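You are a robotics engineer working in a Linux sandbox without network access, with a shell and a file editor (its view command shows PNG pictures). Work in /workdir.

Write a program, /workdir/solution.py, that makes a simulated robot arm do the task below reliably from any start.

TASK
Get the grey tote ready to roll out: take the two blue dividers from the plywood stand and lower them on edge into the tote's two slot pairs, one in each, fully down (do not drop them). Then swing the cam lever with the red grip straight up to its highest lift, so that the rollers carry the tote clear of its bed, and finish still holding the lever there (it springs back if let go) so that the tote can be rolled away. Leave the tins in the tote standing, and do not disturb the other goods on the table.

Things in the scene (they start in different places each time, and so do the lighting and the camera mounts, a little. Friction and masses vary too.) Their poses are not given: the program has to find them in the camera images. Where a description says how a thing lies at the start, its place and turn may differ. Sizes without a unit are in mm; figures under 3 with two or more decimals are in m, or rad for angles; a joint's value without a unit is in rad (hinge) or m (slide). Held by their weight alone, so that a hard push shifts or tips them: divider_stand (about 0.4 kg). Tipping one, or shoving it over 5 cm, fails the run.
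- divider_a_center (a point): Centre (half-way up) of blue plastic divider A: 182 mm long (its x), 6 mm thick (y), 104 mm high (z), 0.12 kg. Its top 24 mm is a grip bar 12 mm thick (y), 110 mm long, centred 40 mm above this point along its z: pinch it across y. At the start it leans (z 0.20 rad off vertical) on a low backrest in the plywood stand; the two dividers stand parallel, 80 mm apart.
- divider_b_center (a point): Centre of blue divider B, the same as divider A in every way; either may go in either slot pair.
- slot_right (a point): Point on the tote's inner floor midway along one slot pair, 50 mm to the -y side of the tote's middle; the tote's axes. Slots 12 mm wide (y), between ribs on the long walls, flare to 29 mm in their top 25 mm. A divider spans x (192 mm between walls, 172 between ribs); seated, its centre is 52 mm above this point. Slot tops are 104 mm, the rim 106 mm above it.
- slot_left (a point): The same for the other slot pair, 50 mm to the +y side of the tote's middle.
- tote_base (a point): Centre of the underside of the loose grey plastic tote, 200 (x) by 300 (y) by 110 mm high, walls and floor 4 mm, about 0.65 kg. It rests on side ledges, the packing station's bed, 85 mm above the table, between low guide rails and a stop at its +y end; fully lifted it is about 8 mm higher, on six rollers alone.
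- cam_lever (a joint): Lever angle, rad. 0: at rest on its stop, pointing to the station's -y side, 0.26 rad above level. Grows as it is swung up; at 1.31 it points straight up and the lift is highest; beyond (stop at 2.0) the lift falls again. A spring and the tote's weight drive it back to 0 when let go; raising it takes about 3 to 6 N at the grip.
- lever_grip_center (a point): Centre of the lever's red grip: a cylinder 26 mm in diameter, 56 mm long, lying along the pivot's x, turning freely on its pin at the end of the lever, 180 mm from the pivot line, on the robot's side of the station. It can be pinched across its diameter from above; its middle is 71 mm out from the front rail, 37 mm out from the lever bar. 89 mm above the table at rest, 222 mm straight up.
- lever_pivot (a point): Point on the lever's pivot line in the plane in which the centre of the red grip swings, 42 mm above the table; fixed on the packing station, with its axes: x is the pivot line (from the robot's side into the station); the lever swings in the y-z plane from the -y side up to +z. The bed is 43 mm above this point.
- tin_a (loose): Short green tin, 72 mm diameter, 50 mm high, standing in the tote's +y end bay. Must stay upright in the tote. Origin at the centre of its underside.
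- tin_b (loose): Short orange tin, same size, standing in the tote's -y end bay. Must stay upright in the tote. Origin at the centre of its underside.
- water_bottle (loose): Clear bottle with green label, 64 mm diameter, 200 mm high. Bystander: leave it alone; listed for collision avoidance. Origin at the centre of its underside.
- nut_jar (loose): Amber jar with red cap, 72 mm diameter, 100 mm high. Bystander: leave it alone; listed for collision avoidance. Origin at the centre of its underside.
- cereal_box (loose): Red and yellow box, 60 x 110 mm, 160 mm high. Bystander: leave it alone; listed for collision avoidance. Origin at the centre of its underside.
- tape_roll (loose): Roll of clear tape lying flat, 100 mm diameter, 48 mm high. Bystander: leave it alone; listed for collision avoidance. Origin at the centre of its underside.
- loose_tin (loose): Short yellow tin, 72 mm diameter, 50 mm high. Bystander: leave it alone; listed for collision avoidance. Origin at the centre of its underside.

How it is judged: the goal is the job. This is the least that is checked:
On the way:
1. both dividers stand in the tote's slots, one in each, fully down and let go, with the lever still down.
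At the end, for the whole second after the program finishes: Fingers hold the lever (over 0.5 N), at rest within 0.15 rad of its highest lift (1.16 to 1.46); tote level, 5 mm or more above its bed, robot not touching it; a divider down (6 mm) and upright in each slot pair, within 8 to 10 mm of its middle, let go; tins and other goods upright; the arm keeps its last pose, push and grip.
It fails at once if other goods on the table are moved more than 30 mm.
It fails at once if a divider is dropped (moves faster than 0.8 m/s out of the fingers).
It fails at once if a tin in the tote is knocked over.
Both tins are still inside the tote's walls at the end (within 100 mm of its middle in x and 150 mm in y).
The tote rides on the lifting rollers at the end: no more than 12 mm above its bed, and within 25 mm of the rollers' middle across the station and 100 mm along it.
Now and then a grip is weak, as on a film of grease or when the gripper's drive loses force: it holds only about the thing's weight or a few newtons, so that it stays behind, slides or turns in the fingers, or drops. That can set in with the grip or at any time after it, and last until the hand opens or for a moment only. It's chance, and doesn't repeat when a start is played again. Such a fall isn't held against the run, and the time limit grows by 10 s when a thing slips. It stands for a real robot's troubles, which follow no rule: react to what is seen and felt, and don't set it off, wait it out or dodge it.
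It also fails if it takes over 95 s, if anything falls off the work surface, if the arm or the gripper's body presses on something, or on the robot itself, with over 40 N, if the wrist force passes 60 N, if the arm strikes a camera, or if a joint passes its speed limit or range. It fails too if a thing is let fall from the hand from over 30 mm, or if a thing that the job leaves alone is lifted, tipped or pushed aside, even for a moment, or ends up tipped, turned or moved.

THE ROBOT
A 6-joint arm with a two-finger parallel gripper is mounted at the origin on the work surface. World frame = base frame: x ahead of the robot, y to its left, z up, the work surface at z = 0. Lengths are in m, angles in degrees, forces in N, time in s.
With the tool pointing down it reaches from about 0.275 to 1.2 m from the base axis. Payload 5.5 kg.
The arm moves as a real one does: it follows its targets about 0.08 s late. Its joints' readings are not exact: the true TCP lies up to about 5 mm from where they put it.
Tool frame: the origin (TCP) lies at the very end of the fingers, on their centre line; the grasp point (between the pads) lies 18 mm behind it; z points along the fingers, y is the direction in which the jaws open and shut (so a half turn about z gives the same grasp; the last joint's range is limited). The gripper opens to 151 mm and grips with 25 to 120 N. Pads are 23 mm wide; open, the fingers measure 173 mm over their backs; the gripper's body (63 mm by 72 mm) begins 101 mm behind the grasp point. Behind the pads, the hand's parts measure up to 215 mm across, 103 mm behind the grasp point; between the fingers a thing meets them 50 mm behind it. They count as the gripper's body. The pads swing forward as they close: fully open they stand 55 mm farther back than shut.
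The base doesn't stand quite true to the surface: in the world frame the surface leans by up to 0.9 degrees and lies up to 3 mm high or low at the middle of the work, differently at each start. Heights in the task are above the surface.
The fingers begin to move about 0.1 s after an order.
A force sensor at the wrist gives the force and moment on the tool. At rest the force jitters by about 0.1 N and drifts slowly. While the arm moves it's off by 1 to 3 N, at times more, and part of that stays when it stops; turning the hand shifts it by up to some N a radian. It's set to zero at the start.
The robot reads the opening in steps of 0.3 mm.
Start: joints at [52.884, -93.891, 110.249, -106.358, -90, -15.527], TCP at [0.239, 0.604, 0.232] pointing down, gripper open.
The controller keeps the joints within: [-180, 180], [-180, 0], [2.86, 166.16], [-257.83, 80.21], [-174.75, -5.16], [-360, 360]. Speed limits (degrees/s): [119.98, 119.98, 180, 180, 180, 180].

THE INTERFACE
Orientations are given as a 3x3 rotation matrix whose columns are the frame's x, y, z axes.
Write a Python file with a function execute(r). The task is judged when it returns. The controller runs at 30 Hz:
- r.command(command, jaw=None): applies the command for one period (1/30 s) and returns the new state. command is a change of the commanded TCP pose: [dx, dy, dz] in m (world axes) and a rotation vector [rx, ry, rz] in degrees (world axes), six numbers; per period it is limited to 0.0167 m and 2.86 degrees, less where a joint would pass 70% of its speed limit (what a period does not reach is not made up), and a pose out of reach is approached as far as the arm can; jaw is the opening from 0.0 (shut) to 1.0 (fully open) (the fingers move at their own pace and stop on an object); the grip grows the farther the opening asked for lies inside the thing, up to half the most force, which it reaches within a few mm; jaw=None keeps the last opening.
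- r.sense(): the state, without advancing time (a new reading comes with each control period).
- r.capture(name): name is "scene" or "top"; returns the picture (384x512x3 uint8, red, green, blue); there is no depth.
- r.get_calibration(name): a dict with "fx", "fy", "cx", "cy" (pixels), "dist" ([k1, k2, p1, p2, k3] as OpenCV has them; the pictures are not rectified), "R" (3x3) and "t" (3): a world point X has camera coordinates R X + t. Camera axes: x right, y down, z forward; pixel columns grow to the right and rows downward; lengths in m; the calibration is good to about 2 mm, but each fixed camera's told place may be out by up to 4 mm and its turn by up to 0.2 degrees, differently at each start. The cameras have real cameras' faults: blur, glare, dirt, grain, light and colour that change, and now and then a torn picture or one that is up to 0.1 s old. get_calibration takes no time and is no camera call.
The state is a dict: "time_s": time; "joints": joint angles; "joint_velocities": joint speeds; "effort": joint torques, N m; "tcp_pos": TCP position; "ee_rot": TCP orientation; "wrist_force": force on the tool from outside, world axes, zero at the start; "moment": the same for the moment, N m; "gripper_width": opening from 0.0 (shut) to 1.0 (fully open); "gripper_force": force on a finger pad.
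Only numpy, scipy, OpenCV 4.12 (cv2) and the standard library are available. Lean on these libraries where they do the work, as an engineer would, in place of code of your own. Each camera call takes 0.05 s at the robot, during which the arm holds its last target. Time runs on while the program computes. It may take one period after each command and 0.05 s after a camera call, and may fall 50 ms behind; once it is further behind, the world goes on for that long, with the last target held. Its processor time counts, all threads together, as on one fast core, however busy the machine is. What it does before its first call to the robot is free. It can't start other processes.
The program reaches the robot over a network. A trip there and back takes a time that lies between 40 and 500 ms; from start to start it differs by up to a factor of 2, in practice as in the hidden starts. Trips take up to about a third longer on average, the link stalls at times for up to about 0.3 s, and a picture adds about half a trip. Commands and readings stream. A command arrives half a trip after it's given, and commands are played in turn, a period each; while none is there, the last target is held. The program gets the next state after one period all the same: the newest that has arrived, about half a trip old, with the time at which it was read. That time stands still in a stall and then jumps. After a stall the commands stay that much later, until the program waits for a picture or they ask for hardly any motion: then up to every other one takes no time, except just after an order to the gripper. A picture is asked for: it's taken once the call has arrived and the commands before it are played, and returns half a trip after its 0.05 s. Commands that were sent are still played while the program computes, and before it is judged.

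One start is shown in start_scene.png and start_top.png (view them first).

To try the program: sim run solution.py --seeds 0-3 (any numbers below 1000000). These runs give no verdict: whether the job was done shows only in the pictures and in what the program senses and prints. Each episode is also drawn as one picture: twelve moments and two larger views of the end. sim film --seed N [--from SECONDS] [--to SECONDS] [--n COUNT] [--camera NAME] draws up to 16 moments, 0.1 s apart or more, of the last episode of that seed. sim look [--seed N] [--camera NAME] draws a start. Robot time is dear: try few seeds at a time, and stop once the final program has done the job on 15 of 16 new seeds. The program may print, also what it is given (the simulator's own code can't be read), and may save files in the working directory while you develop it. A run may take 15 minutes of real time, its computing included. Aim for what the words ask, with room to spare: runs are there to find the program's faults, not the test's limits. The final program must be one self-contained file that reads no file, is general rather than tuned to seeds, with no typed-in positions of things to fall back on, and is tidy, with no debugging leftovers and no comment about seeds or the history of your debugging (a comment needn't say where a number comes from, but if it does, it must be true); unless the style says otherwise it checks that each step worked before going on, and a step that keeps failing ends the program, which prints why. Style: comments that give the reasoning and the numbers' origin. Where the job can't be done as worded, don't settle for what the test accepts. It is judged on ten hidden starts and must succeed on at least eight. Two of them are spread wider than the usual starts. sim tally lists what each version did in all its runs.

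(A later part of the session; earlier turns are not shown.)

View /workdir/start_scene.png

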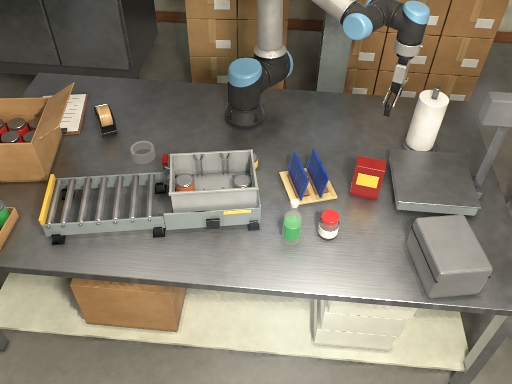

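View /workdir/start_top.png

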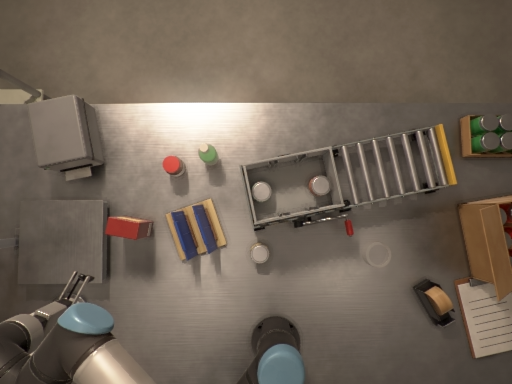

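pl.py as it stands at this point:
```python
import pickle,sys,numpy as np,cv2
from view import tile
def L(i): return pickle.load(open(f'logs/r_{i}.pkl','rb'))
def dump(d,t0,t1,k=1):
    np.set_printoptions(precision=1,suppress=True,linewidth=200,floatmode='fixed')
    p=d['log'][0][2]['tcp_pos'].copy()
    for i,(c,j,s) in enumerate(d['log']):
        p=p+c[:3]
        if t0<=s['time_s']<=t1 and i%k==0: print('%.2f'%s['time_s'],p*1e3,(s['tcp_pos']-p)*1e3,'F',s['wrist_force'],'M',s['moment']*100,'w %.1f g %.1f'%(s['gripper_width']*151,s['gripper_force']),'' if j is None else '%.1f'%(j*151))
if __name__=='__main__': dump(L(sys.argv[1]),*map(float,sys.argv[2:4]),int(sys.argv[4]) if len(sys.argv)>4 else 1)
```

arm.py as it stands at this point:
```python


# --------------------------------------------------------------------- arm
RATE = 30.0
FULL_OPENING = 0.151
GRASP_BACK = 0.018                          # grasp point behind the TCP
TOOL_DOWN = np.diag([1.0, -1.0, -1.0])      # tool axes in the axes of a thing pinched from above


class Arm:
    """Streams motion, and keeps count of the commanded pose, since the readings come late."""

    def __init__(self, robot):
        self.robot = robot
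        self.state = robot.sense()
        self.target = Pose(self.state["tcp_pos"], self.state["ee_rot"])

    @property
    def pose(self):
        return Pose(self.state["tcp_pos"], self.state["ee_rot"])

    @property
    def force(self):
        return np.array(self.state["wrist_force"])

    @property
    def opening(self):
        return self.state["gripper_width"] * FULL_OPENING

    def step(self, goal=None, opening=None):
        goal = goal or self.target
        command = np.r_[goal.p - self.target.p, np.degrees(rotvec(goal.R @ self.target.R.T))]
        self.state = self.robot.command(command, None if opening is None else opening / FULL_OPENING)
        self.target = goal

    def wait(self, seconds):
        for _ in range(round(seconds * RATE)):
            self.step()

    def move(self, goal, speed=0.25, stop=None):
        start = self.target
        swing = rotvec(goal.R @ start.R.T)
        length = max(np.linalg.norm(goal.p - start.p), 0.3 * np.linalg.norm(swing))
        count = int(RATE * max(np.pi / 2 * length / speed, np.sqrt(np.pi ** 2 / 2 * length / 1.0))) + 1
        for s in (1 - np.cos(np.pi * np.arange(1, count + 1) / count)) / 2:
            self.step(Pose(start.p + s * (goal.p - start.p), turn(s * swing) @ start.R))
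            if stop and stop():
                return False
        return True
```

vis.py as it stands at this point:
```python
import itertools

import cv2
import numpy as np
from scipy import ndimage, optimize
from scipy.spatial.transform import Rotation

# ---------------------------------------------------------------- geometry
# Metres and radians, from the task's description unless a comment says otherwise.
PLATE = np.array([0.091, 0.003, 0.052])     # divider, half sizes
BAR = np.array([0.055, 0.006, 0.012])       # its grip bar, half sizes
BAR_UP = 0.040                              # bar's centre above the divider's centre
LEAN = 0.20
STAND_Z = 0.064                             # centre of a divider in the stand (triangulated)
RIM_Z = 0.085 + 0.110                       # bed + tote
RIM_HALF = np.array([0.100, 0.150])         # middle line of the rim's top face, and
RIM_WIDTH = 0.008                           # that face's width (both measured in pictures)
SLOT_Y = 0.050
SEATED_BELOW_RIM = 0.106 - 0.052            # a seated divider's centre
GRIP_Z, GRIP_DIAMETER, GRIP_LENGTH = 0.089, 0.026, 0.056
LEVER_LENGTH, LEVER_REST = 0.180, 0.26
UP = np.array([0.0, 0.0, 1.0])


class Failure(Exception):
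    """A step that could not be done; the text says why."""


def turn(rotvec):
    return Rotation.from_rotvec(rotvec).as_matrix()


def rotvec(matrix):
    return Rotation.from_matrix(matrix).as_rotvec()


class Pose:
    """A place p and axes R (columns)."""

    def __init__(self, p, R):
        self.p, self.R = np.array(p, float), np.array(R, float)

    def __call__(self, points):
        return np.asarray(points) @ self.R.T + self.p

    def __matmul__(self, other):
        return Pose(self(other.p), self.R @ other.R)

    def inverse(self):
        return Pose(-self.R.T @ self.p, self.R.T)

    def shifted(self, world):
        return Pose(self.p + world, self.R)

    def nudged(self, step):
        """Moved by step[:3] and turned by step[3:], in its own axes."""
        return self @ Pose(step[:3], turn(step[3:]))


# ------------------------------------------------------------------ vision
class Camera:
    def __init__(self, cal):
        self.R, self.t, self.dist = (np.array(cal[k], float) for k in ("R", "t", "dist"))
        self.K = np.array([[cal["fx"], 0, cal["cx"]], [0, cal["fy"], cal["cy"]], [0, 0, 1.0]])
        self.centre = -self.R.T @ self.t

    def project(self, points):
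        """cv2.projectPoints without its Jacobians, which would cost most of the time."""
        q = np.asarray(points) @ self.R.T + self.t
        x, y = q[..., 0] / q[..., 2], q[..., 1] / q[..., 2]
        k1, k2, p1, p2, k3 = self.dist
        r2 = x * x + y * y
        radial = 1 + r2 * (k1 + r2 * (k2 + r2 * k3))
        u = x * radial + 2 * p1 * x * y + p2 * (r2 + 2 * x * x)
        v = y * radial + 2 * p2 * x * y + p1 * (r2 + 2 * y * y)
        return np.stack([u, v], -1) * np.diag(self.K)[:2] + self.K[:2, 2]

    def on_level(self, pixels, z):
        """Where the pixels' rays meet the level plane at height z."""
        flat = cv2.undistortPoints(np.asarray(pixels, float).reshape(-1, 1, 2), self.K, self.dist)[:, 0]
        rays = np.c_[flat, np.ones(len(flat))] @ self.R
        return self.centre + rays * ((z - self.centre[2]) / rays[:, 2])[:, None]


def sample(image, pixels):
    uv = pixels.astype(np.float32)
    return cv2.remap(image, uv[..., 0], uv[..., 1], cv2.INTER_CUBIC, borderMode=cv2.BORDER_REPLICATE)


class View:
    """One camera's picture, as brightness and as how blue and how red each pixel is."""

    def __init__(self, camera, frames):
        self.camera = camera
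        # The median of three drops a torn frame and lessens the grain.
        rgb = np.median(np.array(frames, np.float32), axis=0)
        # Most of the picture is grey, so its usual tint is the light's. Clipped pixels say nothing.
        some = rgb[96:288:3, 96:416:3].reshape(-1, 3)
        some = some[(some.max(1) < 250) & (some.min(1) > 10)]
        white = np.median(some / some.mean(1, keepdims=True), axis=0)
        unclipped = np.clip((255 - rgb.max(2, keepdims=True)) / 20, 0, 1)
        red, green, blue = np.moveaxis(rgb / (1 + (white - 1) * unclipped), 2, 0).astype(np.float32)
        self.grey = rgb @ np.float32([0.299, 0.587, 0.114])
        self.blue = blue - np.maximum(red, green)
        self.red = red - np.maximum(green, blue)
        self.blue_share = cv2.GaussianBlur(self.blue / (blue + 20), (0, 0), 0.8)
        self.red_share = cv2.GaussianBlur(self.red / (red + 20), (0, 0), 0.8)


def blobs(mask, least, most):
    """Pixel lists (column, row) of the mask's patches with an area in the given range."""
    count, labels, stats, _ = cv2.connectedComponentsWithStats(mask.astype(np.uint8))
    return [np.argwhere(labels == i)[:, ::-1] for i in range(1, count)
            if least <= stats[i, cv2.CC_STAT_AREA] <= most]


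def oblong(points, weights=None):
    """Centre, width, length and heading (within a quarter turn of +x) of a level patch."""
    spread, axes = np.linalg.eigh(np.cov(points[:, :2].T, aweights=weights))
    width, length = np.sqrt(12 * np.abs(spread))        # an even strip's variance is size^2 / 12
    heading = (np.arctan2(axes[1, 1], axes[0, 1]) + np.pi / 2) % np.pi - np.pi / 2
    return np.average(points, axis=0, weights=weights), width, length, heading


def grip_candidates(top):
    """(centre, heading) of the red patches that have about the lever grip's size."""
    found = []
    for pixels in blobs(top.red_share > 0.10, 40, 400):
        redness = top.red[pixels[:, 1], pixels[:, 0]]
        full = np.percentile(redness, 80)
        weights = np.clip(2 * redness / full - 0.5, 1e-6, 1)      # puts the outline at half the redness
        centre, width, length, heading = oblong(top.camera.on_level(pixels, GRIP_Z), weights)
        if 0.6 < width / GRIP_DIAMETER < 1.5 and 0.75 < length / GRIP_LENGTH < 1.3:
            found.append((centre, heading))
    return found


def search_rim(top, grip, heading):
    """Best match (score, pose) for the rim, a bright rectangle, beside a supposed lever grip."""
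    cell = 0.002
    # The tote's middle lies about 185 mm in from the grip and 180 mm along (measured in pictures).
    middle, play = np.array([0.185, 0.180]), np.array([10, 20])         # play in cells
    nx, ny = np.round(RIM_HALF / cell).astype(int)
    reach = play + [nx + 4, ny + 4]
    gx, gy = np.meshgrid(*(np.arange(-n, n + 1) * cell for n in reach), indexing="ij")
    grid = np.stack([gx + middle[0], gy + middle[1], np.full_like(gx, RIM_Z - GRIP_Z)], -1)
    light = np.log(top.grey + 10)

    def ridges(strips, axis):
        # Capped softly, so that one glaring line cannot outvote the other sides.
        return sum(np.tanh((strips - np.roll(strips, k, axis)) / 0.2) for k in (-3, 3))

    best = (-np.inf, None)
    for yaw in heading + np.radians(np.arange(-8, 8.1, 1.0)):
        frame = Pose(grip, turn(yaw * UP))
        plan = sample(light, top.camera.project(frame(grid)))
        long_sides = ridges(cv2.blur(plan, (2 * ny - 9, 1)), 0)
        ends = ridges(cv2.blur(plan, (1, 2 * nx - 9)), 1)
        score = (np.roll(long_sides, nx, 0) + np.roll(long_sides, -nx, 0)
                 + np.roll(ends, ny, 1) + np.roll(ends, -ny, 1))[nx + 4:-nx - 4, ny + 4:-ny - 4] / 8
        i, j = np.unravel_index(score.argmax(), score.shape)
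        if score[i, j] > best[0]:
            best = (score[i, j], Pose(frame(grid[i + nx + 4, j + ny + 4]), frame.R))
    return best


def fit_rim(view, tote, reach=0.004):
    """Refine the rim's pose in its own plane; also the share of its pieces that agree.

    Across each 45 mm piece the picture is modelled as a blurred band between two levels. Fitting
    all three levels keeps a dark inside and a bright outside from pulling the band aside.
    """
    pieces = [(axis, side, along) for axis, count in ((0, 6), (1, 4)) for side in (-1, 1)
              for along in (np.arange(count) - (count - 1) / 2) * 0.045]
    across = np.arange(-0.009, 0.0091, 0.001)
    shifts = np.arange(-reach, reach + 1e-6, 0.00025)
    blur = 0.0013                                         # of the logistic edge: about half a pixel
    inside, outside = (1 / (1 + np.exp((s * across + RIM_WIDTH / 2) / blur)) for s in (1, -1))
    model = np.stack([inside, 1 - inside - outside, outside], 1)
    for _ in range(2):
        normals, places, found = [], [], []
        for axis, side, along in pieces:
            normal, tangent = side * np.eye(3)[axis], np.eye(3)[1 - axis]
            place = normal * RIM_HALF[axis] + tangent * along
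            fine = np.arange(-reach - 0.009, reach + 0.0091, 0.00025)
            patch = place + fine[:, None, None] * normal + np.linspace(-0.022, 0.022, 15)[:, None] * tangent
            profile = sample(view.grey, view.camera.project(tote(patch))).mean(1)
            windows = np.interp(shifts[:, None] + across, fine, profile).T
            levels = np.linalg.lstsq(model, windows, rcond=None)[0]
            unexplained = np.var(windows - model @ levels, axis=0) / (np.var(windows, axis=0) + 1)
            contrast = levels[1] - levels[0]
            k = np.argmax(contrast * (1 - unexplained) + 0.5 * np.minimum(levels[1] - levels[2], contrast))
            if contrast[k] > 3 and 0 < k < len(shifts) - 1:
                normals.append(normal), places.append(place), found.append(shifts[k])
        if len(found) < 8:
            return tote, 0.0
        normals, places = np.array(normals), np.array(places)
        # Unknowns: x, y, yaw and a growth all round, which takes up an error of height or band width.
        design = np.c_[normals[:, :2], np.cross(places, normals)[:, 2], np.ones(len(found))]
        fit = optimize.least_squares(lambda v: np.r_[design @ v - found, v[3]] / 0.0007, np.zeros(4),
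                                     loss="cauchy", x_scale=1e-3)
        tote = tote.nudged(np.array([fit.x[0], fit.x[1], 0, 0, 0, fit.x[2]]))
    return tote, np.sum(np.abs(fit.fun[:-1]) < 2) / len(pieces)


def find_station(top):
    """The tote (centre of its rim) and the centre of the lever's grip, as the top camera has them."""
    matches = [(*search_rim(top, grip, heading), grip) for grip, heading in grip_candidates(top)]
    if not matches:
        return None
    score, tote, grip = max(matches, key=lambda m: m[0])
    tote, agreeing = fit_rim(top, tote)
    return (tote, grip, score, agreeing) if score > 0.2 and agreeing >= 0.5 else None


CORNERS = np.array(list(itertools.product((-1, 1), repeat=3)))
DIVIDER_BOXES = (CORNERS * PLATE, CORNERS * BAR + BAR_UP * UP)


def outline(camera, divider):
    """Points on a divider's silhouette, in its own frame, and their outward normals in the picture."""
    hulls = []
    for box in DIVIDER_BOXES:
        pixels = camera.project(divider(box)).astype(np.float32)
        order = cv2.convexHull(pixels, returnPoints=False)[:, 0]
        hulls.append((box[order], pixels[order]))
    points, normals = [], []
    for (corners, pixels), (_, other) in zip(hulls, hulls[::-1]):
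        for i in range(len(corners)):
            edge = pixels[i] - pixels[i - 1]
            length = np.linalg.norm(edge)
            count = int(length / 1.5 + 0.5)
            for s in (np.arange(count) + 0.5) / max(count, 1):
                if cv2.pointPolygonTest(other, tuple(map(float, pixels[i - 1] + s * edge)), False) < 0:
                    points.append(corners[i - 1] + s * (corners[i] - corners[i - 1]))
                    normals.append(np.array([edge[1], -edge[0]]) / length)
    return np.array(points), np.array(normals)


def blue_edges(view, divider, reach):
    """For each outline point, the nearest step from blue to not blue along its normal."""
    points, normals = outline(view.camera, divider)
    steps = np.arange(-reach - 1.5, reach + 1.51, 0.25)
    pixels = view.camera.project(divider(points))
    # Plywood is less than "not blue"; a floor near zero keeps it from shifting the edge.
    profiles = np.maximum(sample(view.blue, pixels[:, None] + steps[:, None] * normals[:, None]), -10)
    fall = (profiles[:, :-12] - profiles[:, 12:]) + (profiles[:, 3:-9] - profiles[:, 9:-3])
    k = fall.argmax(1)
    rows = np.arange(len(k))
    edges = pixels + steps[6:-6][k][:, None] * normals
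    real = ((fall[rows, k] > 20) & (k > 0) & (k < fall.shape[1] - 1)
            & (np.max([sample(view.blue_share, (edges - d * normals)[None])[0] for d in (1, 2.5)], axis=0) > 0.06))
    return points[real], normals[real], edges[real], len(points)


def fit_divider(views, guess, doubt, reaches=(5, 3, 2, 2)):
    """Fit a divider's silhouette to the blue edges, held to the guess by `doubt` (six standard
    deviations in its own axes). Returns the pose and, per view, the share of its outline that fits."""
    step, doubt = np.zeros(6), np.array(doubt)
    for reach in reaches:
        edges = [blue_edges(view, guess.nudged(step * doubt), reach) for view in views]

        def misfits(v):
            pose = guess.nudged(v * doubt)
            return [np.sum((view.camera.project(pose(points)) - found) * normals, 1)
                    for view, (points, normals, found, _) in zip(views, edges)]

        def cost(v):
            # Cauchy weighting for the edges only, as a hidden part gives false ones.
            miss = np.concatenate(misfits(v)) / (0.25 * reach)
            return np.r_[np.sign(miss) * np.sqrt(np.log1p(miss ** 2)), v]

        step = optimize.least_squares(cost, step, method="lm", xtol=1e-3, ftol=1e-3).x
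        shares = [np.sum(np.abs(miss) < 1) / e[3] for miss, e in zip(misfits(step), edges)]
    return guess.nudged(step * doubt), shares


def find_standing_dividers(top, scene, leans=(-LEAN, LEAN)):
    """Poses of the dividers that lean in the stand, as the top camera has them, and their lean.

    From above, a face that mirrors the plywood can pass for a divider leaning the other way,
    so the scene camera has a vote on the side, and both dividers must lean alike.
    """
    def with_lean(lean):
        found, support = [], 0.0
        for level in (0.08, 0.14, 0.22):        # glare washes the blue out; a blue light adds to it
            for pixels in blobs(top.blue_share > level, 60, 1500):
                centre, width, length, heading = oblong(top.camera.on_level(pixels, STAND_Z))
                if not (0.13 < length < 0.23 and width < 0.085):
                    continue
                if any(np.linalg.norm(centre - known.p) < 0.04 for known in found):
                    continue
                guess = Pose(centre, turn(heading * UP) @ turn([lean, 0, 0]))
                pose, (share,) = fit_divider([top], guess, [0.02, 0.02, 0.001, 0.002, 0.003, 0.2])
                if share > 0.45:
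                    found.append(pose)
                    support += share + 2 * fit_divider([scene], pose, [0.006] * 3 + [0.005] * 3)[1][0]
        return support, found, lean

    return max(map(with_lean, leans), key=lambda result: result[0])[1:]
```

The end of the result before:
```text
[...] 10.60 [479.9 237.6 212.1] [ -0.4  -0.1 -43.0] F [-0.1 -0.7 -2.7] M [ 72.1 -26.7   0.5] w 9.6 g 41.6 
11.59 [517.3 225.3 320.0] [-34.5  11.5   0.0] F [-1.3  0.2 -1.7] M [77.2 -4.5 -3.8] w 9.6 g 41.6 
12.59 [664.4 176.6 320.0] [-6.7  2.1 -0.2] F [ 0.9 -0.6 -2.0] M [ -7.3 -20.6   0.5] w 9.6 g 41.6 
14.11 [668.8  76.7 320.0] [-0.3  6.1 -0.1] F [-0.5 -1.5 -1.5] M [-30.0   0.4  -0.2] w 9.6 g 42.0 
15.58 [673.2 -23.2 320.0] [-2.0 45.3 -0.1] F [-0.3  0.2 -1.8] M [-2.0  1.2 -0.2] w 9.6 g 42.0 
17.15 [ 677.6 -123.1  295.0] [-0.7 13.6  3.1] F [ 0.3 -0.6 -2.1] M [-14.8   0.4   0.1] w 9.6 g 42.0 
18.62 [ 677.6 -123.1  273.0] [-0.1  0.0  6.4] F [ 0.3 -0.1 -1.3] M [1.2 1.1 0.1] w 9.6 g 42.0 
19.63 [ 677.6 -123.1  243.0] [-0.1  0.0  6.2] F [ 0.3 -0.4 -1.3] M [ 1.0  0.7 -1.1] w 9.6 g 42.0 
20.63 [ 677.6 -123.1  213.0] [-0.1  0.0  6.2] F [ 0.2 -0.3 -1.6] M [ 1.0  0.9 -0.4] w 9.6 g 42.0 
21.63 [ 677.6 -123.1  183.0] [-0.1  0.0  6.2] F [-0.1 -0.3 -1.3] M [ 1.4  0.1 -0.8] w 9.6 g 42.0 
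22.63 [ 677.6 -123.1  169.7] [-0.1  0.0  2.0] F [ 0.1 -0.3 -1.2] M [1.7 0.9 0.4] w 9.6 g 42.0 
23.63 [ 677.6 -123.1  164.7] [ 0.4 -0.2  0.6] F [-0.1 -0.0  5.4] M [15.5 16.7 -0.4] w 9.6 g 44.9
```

```bash
cd /workdir; cat > arm.py <<'E'


# --------------------------------------------------------------------- arm
RATE = 30.0
FULL_OPENING = 0.151
GRASP_BACK = 0.018                          # grasp point behind the TCP
TOOL_DOWN = np.diag([1.0, -1.0, -1.0])      # tool axes in the axes of a thing pinched from above
TRAVEL_SPEED = 0.35                         # the controller allows 0.5 m/s
TURN_SPEED = 1.0                            # rad/s; the controller allows 1.5


class Arm:
    """Streams motion, and keeps count of the commanded pose, since the readings come late."""

    def __init__(self, robot):
        self.robot = robot
        self.state = robot.sense()
        self.target = self.pose

    @property
    def pose(self):
        return Pose(self.state["tcp_pos"], self.state["ee_rot"])

    @property
    def force(self):
        return np.array(self.state["wrist_force"])

    @property
    def opening(self):
        return self.state["gripper_width"] * FULL_OPENING

    @property
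    def pinch(self):
        return self.state["gripper_force"]

    @property
    def time(self):
        return self.state["time_s"]

    def step(self, goal=None, opening=None):
        goal = goal or self.target
        command = np.r_[goal.p - self.target.p, np.degrees(rotvec(goal.R @ self.target.R.T))]
        self.state = self.robot.command(command, None if opening is None else opening / FULL_OPENING)
        self.target = goal

    def wait(self, seconds, until=lambda: False):
        """Hold still for that long, or until the condition is met; says whether it was."""
        for _ in range(round(seconds * RATE)):
            if until():
                return True
            self.step()
        return until()

    def resting_force(self):
        """The wrist's present zero: it drifts, and shifts with every move and turn."""
        readings = []
        for _ in range(4):
            self.step()
            readings.append(self.force)
        return np.mean(readings, axis=0)

    def move(self, *legs, watch=lambda: None):
        """Go through (pose, speed) legs without stopping between them, calling `watch` each period.

        A 0.4 s running mean over the constant-speed path ramps the speed (0.9 m/s^2 at the most,
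        from rest) and rounds a square corner by speed * 0.07 s, which is 25 mm at travel speed.
        """
        start = self.target
        knots, times = [np.r_[start.p, 0, 0, 0]], [0.0]
        for pose, speed in legs:
            knots.append(np.r_[pose.p, rotvec(pose.R @ start.R.T)])
            change = knots[-1] - knots[-2]
            times.append(times[-1] + max(np.linalg.norm(change[:3]) / speed,
                                         np.linalg.norm(change[3:]) / TURN_SPEED, 1e-3))
        ticks = np.arange(-0.2, times[-1] + 0.2 + 1 / RATE, 1 / RATE)
        path = np.stack([np.interp(ticks, times, column) for column in np.transpose(knots)], 1)
        for point in ndimage.uniform_filter1d(path, 13, axis=0, mode="nearest"):
            self.step(Pose(point[:3], turn(point[3:]) @ start.R))
            watch()

    def settle(self):
        """Wait until the readings show the arm at its target, in free space."""
        for _ in range(3):
            if self.wait(1.5, lambda: np.linalg.norm(self.pose.p - self.target.p) < 0.0008):
                return
            # The controller does not make up what it clipped, so count afresh from the true pose.
            goal, self.target = self.target, self.pose
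            self.move((goal, 0.05))
        raise Failure("the arm does not reach its target")

    def open(self, opening):
        self.step(opening=opening)
        if not self.wait(2.0, lambda: self.opening > opening - 0.006):
            raise Failure("the gripper does not open")
E
cat > job.py <<'E'


# --------------------------------------------------------------------- job
# The tallest goods and the tote's rim stand 200 mm high, and a held divider hangs 74 mm below
# the TCP; this leaves 45 mm.
TRAVEL_Z = 0.32
HAND_ON_BAR = Pose([0, 0, BAR_UP - GRASP_BACK], TOOL_DOWN)      # the tool in a divider's frame
SHOW_TILT = 0.35                            # swings the wrist out of the top camera's line of sight
TRIES = 4


class Setback(Exception):
    """A try that went wrong in a way that another try may mend."""


def at_height(pose, z):
    return Pose([pose.p[0], pose.p[1], z], pose.R)


def beyond(value, band):
    """What is left of a value outside a dead band."""
    return value - np.clip(value, -band, band)


class Job:
    def __init__(self, robot):
        self.robot = robot
        self.arm = Arm(robot)
        self.cameras = {name: Camera(robot.get_calibration(name)) for name in ("top", "scene")}
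        self.tote = self.grip = self.lean = None
        self.offset = np.zeros(3)           # the top camera's place for a thing, less the arm's

    def view(self, name, frames=1):
        return View(self.cameras[name], [self.robot.capture(name) for _ in range(frames)])

    def seat(self, side):
        """Pose of a divider that is down in the slot pair on that side (+1 or -1) of the tote."""
        return self.tote @ Pose([0, side * SLOT_Y, -SEATED_BELOW_RIM], np.eye(3))

    # ---- looking
    def survey(self):
        """Find the tote, the lever's grip and the two dividers, while the arm is out of the way."""
        for _ in range(TRIES):
            top, scene = self.view("top", 3), self.view("scene", 3)
            station = find_station(top)
            dividers, self.lean = find_standing_dividers(top, scene)
            if station and len(dividers) == 2:
                self.tote, self.grip = station
                self.align_scene_camera(scene)
                return dividers
        raise Failure(f"found {len(dividers)} dividers" if station else "cannot find the tote and lever")

    def align_scene_camera(self, scene):
        """Shift the scene camera so that both cameras put the rim in the same place. Their errors
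        of up to 10 mm then drop out of whatever is measured relative to the tote."""
        starts = [self.tote.nudged(np.array([dx, 0, 0, 0, 0, 0])) for dx in (-0.01, 0, 0.01)]
        rim, agreeing = max((fit_rim(scene, fit_rim(scene, start, 0.012)[0]) for start in starts),
                            key=lambda fit: fit[1])
        if agreeing >= 0.4:
            scene.camera.t += scene.camera.R @ (rim.p - self.tote.p)
        print("scene", rim.p - self.tote.p, agreeing)

    def take_stock(self):
        """Step aside and look: which slot pairs are still empty, and where are the dividers left?"""
        arm = self.arm
        lookout = at_height(Pose(self.grip, self.tote.R @ TOOL_DOWN), TRAVEL_Z - 0.03)
        arm.move((at_height(arm.target, max(arm.target.p[2], lookout.p[2] - 0.03)), 0.2),
                 (lookout, TRAVEL_SPEED))
        arm.settle()
        for frames in (1, 3, 3):
            top, scene = self.view("top", frames), self.view("scene", frames)
            tote, agreeing = fit_rim(top, fit_rim(top, self.tote, 0.012)[0])      # it may have been nudged
            if agreeing < 0.5:
                continue
            print("tote moved", tote.p - self.tote.p, agreeing)
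            self.tote = tote
            empty = [side for side in (1, -1) if not is_seated(top, scene, self.seat(side))]
            dividers = find_standing_dividers(top, scene, [self.lean])[0] if empty else []
            dividers = [d for d in dividers if np.any(np.abs(tote.inverse()(d.p)[:2]) > RIM_HALF + 0.03)]
            if len(dividers) == len(empty):
                return empty, dividers
        raise Failure("a divider is neither in a slot nor in the stand")

    # ---- dividers
    def check_divider(self):
        if self.arm.opening < 0.003:        # half the plate's thickness
            raise Setback("the divider slipped out of the fingers")

    def pick(self, divider):
        """Pinch a divider's grip bar, with the tool in the divider's plane; returns the way out."""
        arm = self.arm
        grasp = (divider @ HAND_ON_BAR).shifted(-self.offset)
        above = grasp.shifted(0.06 * divider.R[:, 2])
        # 50 mm leaves 19 mm each side of the bar, and keeps the fingers' backs off the neighbour.
        arm.step(opening=0.050)
        height = max(arm.target.p[2], TRAVEL_Z - 0.04)
        arm.move((at_height(arm.target, height), TRAVEL_SPEED), (at_height(above, height), TRAVEL_SPEED),
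                 (above, 0.25), (grasp, 0.12))
        arm.settle()
        for opening in np.linspace(0.035, 0, 12):       # gently: the first finger to arrive moves it
            arm.step(opening=opening)
        if not arm.wait(1.5, lambda: arm.pinch > 25) or not 0.007 < arm.opening < 0.016:
            raise Setback(f"no firm hold on the grip bar ({arm.opening * 1000:.0f} mm, {arm.pinch:.0f} N)")
        arm.wait(0.15)
        return [(above, 0.12), (at_height(above, TRAVEL_Z), 0.3)]

    def show(self, side, held, way):
        """Hold the divider aslant above the slot pair and measure how it sits in the hand.

        It has only 5 mm to spare at each end, less than the errors of camera and arm together;
        measured here, next to the rim, these cancel. A slide or turn in the fingers shows too.
        """
        arm = self.arm
        shown = self.seat(side) @ Pose([0, 0, 0.145], turn([SHOW_TILT, 0, 0]))     # foot 40 mm over the rim
        hand = (shown @ held.inverse()).shifted(-self.offset)
        arm.move(*way, (hand, TRAVEL_SPEED), watch=self.check_divider)
        arm.settle()
        for _ in range(2):
            views = [self.view("top"), self.view("scene")]
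            self.check_divider()
            seen, shares = fit_held_divider(views, shown)
            print("held", (shown.inverse() @ seen).p * 1000, np.degrees(rotvec(shown.R.T @ seen.R)), shares)
            if shares[0] > 0.4:
                # The pinch centres the plate between the pads, so a shift across it is the
                # difference between camera and arm, and must not turn with the hand.
                across = (seen.p - shown.p) @ shown.R[:, 1]
                self.offset = self.offset + self.tote.R[:, 1] * across / np.cos(SHOW_TILT)
                return hand.inverse() @ seen.shifted(-self.offset)
        return held

    def lower(self, side, held):
        """Lower the divider by feel until something stops it; returns its height above its seat.

        The arm is stiff (12 N/mm, measured) and its readings are 0.2 s late or more, so the target
        is never let lead the reading by more than 3 mm (36 N) where a hard stop is possible: at
        the rim and at the floor, both with room for a divider that has slid down in the fingers.
        """
        arm = self.arm
        seated = (self.seat(side) @ held.inverse()).shifted(-self.offset)
        arm.move((seated.shifted(0.128 * UP), 0.1), watch=self.check_divider)      # foot 22 mm over the rim
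        arm.settle()
        zero = arm.resting_force()
        deadline = arm.time + 16
        while arm.time < deadline:
            self.check_divider()
            push = (arm.force - zero) @ self.tote.R
            height = arm.target.p[2] - seated.p[2]
            # Rubbing down a flare pushes about as much up as sideways, and is not a stop.
            if push[2] > 4 + min(abs(push[1]), 6) or height < -0.015:
                break
            lead = 0.006 if 0.032 < height < 0.094 else 0.003
            down = np.clip(lead - (arm.pose.p[2] - arm.target.p[2]), 0, lead / 0.2 / RATE)
            if np.linalg.norm(push[:2]) > 4:
                down *= 0.2
            aside = self.tote.R[:, :2] @ beyond(push[:2], 1.5) * 0.0004 / RATE
            arm.step(arm.target.shifted(aside - down * UP))
        height = arm.pose.p[2] - seated.p[2]
        print("stop", height, push, arm.target.p - seated.p)
        arm.step(at_height(arm.target, arm.pose.p[2]))        # takes the pressure off
        return height

    def place(self, side, way):
        arm = self.arm
        held = HAND_ON_BAR.inverse()
        for _ in range(3):
            held = self.show(side, held, way)
            height = self.lower(side, held)
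            if height < 0.010:
                arm.wait(0.2)
                return
            print(f"the divider stopped {height * 1000:.0f} mm above its seat; measuring again")
            way = [(arm.target.shifted((0.14 - height) * UP), 0.1)]
        raise Failure("the divider does not go down into its slots")

    def fill_slots(self, dividers):
        empty = [1, -1]         # the near pair first, so that no seated divider lies behind a shown one
        for _ in range(2 + TRIES):
            try:
                nearest = min(dividers, key=lambda d: np.linalg.norm(d.p - self.tote.p))
                self.place(empty[0], self.pick(nearest))
            except Setback as setback:
                print(setback)
            self.arm.open(0.040)
            self.arm.move((self.arm.target.nudged(np.array([0, 0, -0.03, 0, 0, 0])), 0.15))
            empty, dividers = self.take_stock()
            if not empty:
                return
        raise Failure("the dividers are still not in their slots")

    # ---- lever
    def check_lever(self):
        if self.arm.opening < 0.7 * GRIP_DIAMETER:
            raise Setback("the lever's grip slipped out of the fingers")

    def take_lever(self):
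        """Pinch the grip from above. It cannot give way sideways, so the hand must."""
        arm = self.arm
        hand = Pose(self.grip - self.offset - (GRASP_BACK + 0.001) * UP, self.tote.R @ TOOL_DOWN)
        opening = 0.052
        arm.step(opening=opening)
        arm.move((at_height(hand, arm.target.p[2]), 0.2), (hand.shifted(0.05 * UP), 0.3), (hand, 0.1))
        arm.settle()
        zero, across = arm.resting_force(), self.tote.R[:, 1]
        deadline = arm.time + 7
        while opening > 0.016 and arm.time < deadline:
            push = (arm.force - zero) @ across
            if abs(push) < 4:
                opening -= (0.030 if opening > 0.040 else 0.014) / RATE
            arm.step(arm.target.shifted(across * beyond(push, 1.0) * 0.0005 / RATE), opening)
        arm.step(opening=0.0)
        if not arm.wait(1.0, lambda: arm.pinch > 25):
            raise Setback("no firm hold on the lever's grip")
        self.check_lever()
        print("lever", arm.target.p - hand.p, arm.force - zero, arm.opening)
        return zero

    def raise_lever(self, zero):
        """Carry the grip along its arc. It turns on its pin, so the hand keeps pointing down.

        The pivot is reckoned from where the grip was pinched. What error remains (the table's
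        lean, the tote's skew on the station) shows as force across the arc, to which the hand yields.
        """
        arm = self.arm
        along, across = self.tote.R[:, 0], self.tote.R[:, 1]

        def spoke(angle):
            return -np.cos(angle) * across + np.sin(angle) * UP

        angle, speed, worst = LEVER_REST, 0.0, 0
        deadline = arm.time + 20
        while angle < np.pi / 2:
            self.check_lever()
            if arm.time > deadline:
                raise Setback("the lever does not come up")
            force = arm.force - zero
            strain = np.array([force @ along, force @ spoke(angle)])
            worst = max(worst, np.linalg.norm(strain))
            # 0.25 rad/s is 45 mm/s; slower under strain, and easing off at the top.
            wanted = min(0.25 * np.clip(1.5 - np.linalg.norm(strain) / 10, 0, 1), 0.03 + 1.5 * (np.pi / 2 - angle))
            if np.linalg.norm(force) > 25:
                wanted = 0.0
            speed = min(wanted, speed + 0.4 / RATE)
            ahead = angle + speed / RATE
            give = beyond(strain, 1.0) * 0.0002 / RATE
            arm.step(arm.target.shifted(LEVER_LENGTH * (spoke(ahead) - spoke(angle))
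                                        + give[0] * along + give[1] * spoke(angle)))
            angle = ahead
        arm.wait(1.0)
        self.check_lever()
        print("up", worst, (arm.force - zero) @ self.tote.R, arm.pinch, arm.opening, self.tote.inverse()(arm.pose.p)-self.tote.inverse()(self.grip))

    def lift_tote(self):
        for _ in range(TRIES):
            try:
                before = fit_rim(self.view("scene"), self.tote, 0.008)
                self.raise_lever(self.take_lever())
                after = fit_rim(self.view("scene"), before[0].shifted(0.008*UP), 0.008)
                print("rise", after[0].p - before[0].p, before[1], after[1])
                self.view("top")
                return
            except Setback as setback:
                print(setback)
                self.arm.open(0.052)
                self.arm.move((self.arm.target.shifted(0.05 * UP), 0.15))
        raise Failure("the lever could not be raised")


def execute(r):
    job = Job(r)
    try:
        job.fill_slots(job.survey())
        job.lift_tote()
        print("done: both dividers are seated and the lever is held up")
    except Failure as failure:
        print("stopped:", failure)
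E
python3 - <<'E'
s=open('vis.py').read()
s=s.replace("return (tote, grip, score, agreeing) if","return (tote, grip) if")
s+='''

def fit_held_divider(views, expected):
    """A pinched divider can only have slid or turned in its own plane."""
    doubt = [0.012, 0.008, 0.012, 0.005, 0.08, 0.005]
    return fit_divider(views, expected, doubt, reaches=(8, 5, 3, 2, 2))


def is_seated(top, scene, seat):
    pose, shares = fit_divider([top, scene], seat, [0.004, 0.003, 0.006, 0.03, 0.02, 0.01], reaches=(3, 2, 2))
    print("seated?", (seat.inverse() @ pose).p * 1000, np.degrees(rotvec(seat.R.T @ pose.R)), shares)
    return shares[0] > 0.4
'''
open('vis.py','w').write(s)
E
cat > mk.sh <<'E'
cat vis.py arm.py job.py > solution.py; cat solution.py logw.py > dev.py
E
sh mk.sh; sim run dev.py --seeds 0-2 --film
```

```text
seed 0: ran (54.28 s, 0.58 s of it while the program computed)
  peaks (forces smoothed over 0.04 s; joint_speed as a share of its limit): {'wrist_N': 28.36, 'joint_speed': 0.51}
  printed:
    1.5 scene [-0.0165  0.0009  0.    ] 1.0
    8.2 held [-0.4069  3.452   1.6555] [-0.7528 -0.2838  0.0035] [np.float64(0.8942307692307693), np.float64(0.8795180722891566)]
    16.2 stop 0.0016448629539623782 [-2.4511 -0.1036 11.5841] [-0.     -0.     -0.0012]
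    19.8 tote moved [ 0.     -0.0001  0.    ] 0.95
    19.8 seated? [2.3855 0.6577 7.9724] [-0.5974 -0.4242  0.0662] [np.float64(1.0), np.float64(0.5263157894736842)]
    19.8 seated? [0. 0. 0.] [0. 0. 0.] [np.float64(0.0), np.float64(0.0)]
    28.0 held [27.8243 -0.9     1.5104] [-0.9422  0.8137  0.1369] [np.float64(0.9351851851851852), np.float64(0.9080459770114943)]
    37.4 stop 0.00017334744700012172 [-1.1524 -0.6566 11.1876] [ 0.      0.     -0.0024]
    40.6 tote moved [0.     0.0001 0.    ] 0.95
    40.6 seated? [ 1.4581 -2.1031 -0.9883] [-1.2971 -0.7243  0.0443] [np.float64(0.974025974025974), np.float64(0.6266666666666667)]
    40.6 seated? [ 0.7149 -0.2022 -0.4179] [-0.1634 -0.5359 -0.059 ] [np.float64(0.8518518518518519), np.float64(0.618421052631579)]
    45.2 lever [ 0.0001  0.0008 -0.    ] [-1.4377  0.1438  2.8226] 0.022562884615384617
    52.5 up 4.397757027487515 [ 1.7946 -2.8129  1.4321] 61.232324545271695 0.022562884615384617 [0.0013 0.1706 0.1167]
    52.7 rise [ 0.0005 -0.0001  0.008 ] 0.95 0.95
    52.9 done: both dividers are seated and the lever is held up
    log 819869
seed 1: ran (57.75 s, 0.62 s of it while the program computed)
  peaks (forces smoothed over 0.04 s; joint_speed as a share of its limit): {'wrist_N': 28.98, 'joint_speed': 0.42}
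  printed:
    1.7 scene [ 0.0079 -0.0036  0.    ] 0.85
    9.2 held [ 1.8047  7.269  -3.4749] [-0.9286  0.0833  0.1834] [np.float64(0.9245283018867925), np.float64(0.8181818181818182)]
    18.2 stop 0.0006887236665197305 [ 1.4394 -0.2798  6.0937] [ 0.    -0.    -0.002]
    21.8 tote moved [-0.0001 -0.0001  0.    ] 1.0
    21.9 seated? [0.2154 0.6088 0.3859] [ 0.2109  0.3454 -0.2612] [np.float64(0.8414634146341463), np.float64(0.6447368421052632)]
    21.9 seated? [0. 0. 0.] [0. 0. 0.] [np.float64(0.0), np.float64(0.0)]
    31.1 held [ 2.6662  0.9593 -1.2034] [-0.4728 -0.8396  0.398 ] [np.float64(0.8909090909090909), np.float64(0.85)]
    40.2 stop -9.841209184077715e-05 [-0.3329 -0.109   4.293 ] [ 0.      0.     -0.0028]
    43.6 tote moved [0. 0. 0.] 1.0
    43.6 seated? [-0.3259 -0.2423 -2.1754] [ 0.2336  1.3136 -0.1268] [np.float64(0.8414634146341463), np.float64(0.631578947368421)]
    43.6 seated? [-0.6166 -1.949  -3.4441] [-0.1791  0.5445 -0.2998] [np.float64(0.9024390243902439), np.float64(0.4805194805194805)]
    48.5 lever [-0.0005  0.0027 -0.    ] [-0.0971  1.531   2.8948] 0.022822228116710877
    55.9 up 4.2077589012354215 [ 1.1564 -2.6128  1.0191] 61.11921544186771 0.022822228116710877 [0.0017 0.1673 0.1153]
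    56.1 rise [0.0003 0.0007 0.008 ] 0.75 0.75
    56.3 done: both dividers are seated and the lever is held up
    log 1027050
seed 2: ran (57.18 s, 0.62 s of it while the program computed)
  peaks (forces smoothed over 0.04 s; joint_speed as a share of its limit): {'wrist_N': 24.19, 'joint_speed': 0.42}
  printed:
    1.7 scene [0.0007 0.0065 0.    ] 0.85
    8.9 held [1.0568 4.4518 2.5246] [-0.8754 -0.6451  0.3377] [np.float64(0.8737864077669902), np.float64(0.8690476190476191)]
    17.7 stop 0.0015050621664885189 [-1.2223 -0.4173  4.4724] [-0.      0.     -0.0012]
    21.3 tote moved [-0.0001 -0.0002  0.    ] 0.85
    21.4 seated? [-0.5578 -4.5415 -1.6741] [-2.2225  0.0299 -0.7985] [np.float64(0.8051948051948052), np.float64(0.6410256410256411)]
    21.4 seated? [0. 0. 0.] [0. 0. 0.] [np.float64(0.0), np.float64(0.0)]
    29.9 held [-0.7399 -0.6621  4.4999] [-0.9623 -1.1321  0.3406] [np.float64(0.8691588785046729), np.float64(0.896551724137931)]
    39.7 stop -0.0005567092352236069 [-1.8059  0.0103  5.9184] [-0.      0.     -0.0032]
    43.0 tote moved [0.     0.0001 0.    ] 0.95
    43.1 seated? [ 1.103  -3.2216  0.6162] [-2.3889 -0.4682 -0.5645] [np.float64(0.9487179487179487), np.float64(0.6233766233766234)]
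    43.1 seated? [ 0.276  -1.9306 -0.7217] [-0.7979  0.5098 -0.6104] [np.float64(0.8148148148148148), np.float64(0.6538461538461539)]
    47.9 lever [0.0002 0.0012 0.    ] [-1.5459 -0.046   3.5266] 0.022044197612732096
    55.3 up 5.994327578586531 [-1.2026 -3.3154  1.3392] 61.41715407371521 0.022044197612732096 [-0.0017  0.1692  0.1172]
    55.6 rise [0.0006 0.0011 0.008 ] 0.9 0.8
    55.8 done: both dividers are seated and the lever is held up
    log 695615
seed 0 drawn, picture: /workdir/pics/film_25_0.png
seed 1 drawn, picture: /workdir/pics/film_25_1.png
seed 2 drawn, picture: /workdir/pics/film_25_2.png
3 run
```

```bash
cd /workdir; cat > p3.py <<'E'
from pl import *
from vis import *
d=L(819869); cam={n:Camera(d['cal'][n]) for n in d['cal']}
print([(n,round(s['time_s'],1)) for n,_,s,_ in d['pics']])
T=[]
def show(i,poses,c,k=5,h=45):
    n,im,s,_=d['pics'][i]; u=cam[n].project(c).astype(int)-h
    o=cv2.resize(im[u[1]:u[1]+2*h,u[0]:u[0]+2*h,::-1],None,fx=k,fy=k,interpolation=cv2.INTER_CUBIC)
    for p in poses:
        for a,b in cam[n].project(p(outline(cam[n],p)[0])): cv2.circle(o,(int((a-u[0]+.5)*k),int((b-u[1]+.5)*k)),1,(0,255,0),-1)
    T.append(o)
top=View(cam['top'],[d['pics'][8][1]]); sc=View(cam['scene'],[d['pics'][9][1]])
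dv,_=find_standing_dividers(top,sc,[-LEAN]); print([p.p for p in dv])
show(0,dv,dv[0].p);show(8,dv,dv[0].p);show(9,dv,dv[0].p)
for i in(6,7,10,11,12,13): s=d['pics'][min(i,11)][2]; show(i,[],s['tcp_pos']-[0,0,.03+.1*(i>11)])
cv2.imwrite('t.png',tile(T,3))
E
python3 p3.py
```

View /workdir/t.png

View /workdir/pics/film_25_0.png

```text
[('top', 0.1), ('top', 0.4), ('top', 0.6), ('scene', 0.7), ('scene', 0.9), ('scene', 1.1), ('top', 8.0), ('scene', 8.2), ('top', 19.6), ('scene', 19.8), ('top', 27.8), ('scene', 28.0), ('top', 40.4), ('scene', 40.6), ('scene', 40.8), ('scene', 52.7), ('top', 52.9)]
[array([ 0.640307  , -0.03969437,  0.06606253]), array([0.4016908, 0.3561234, 0.0657471])]
```

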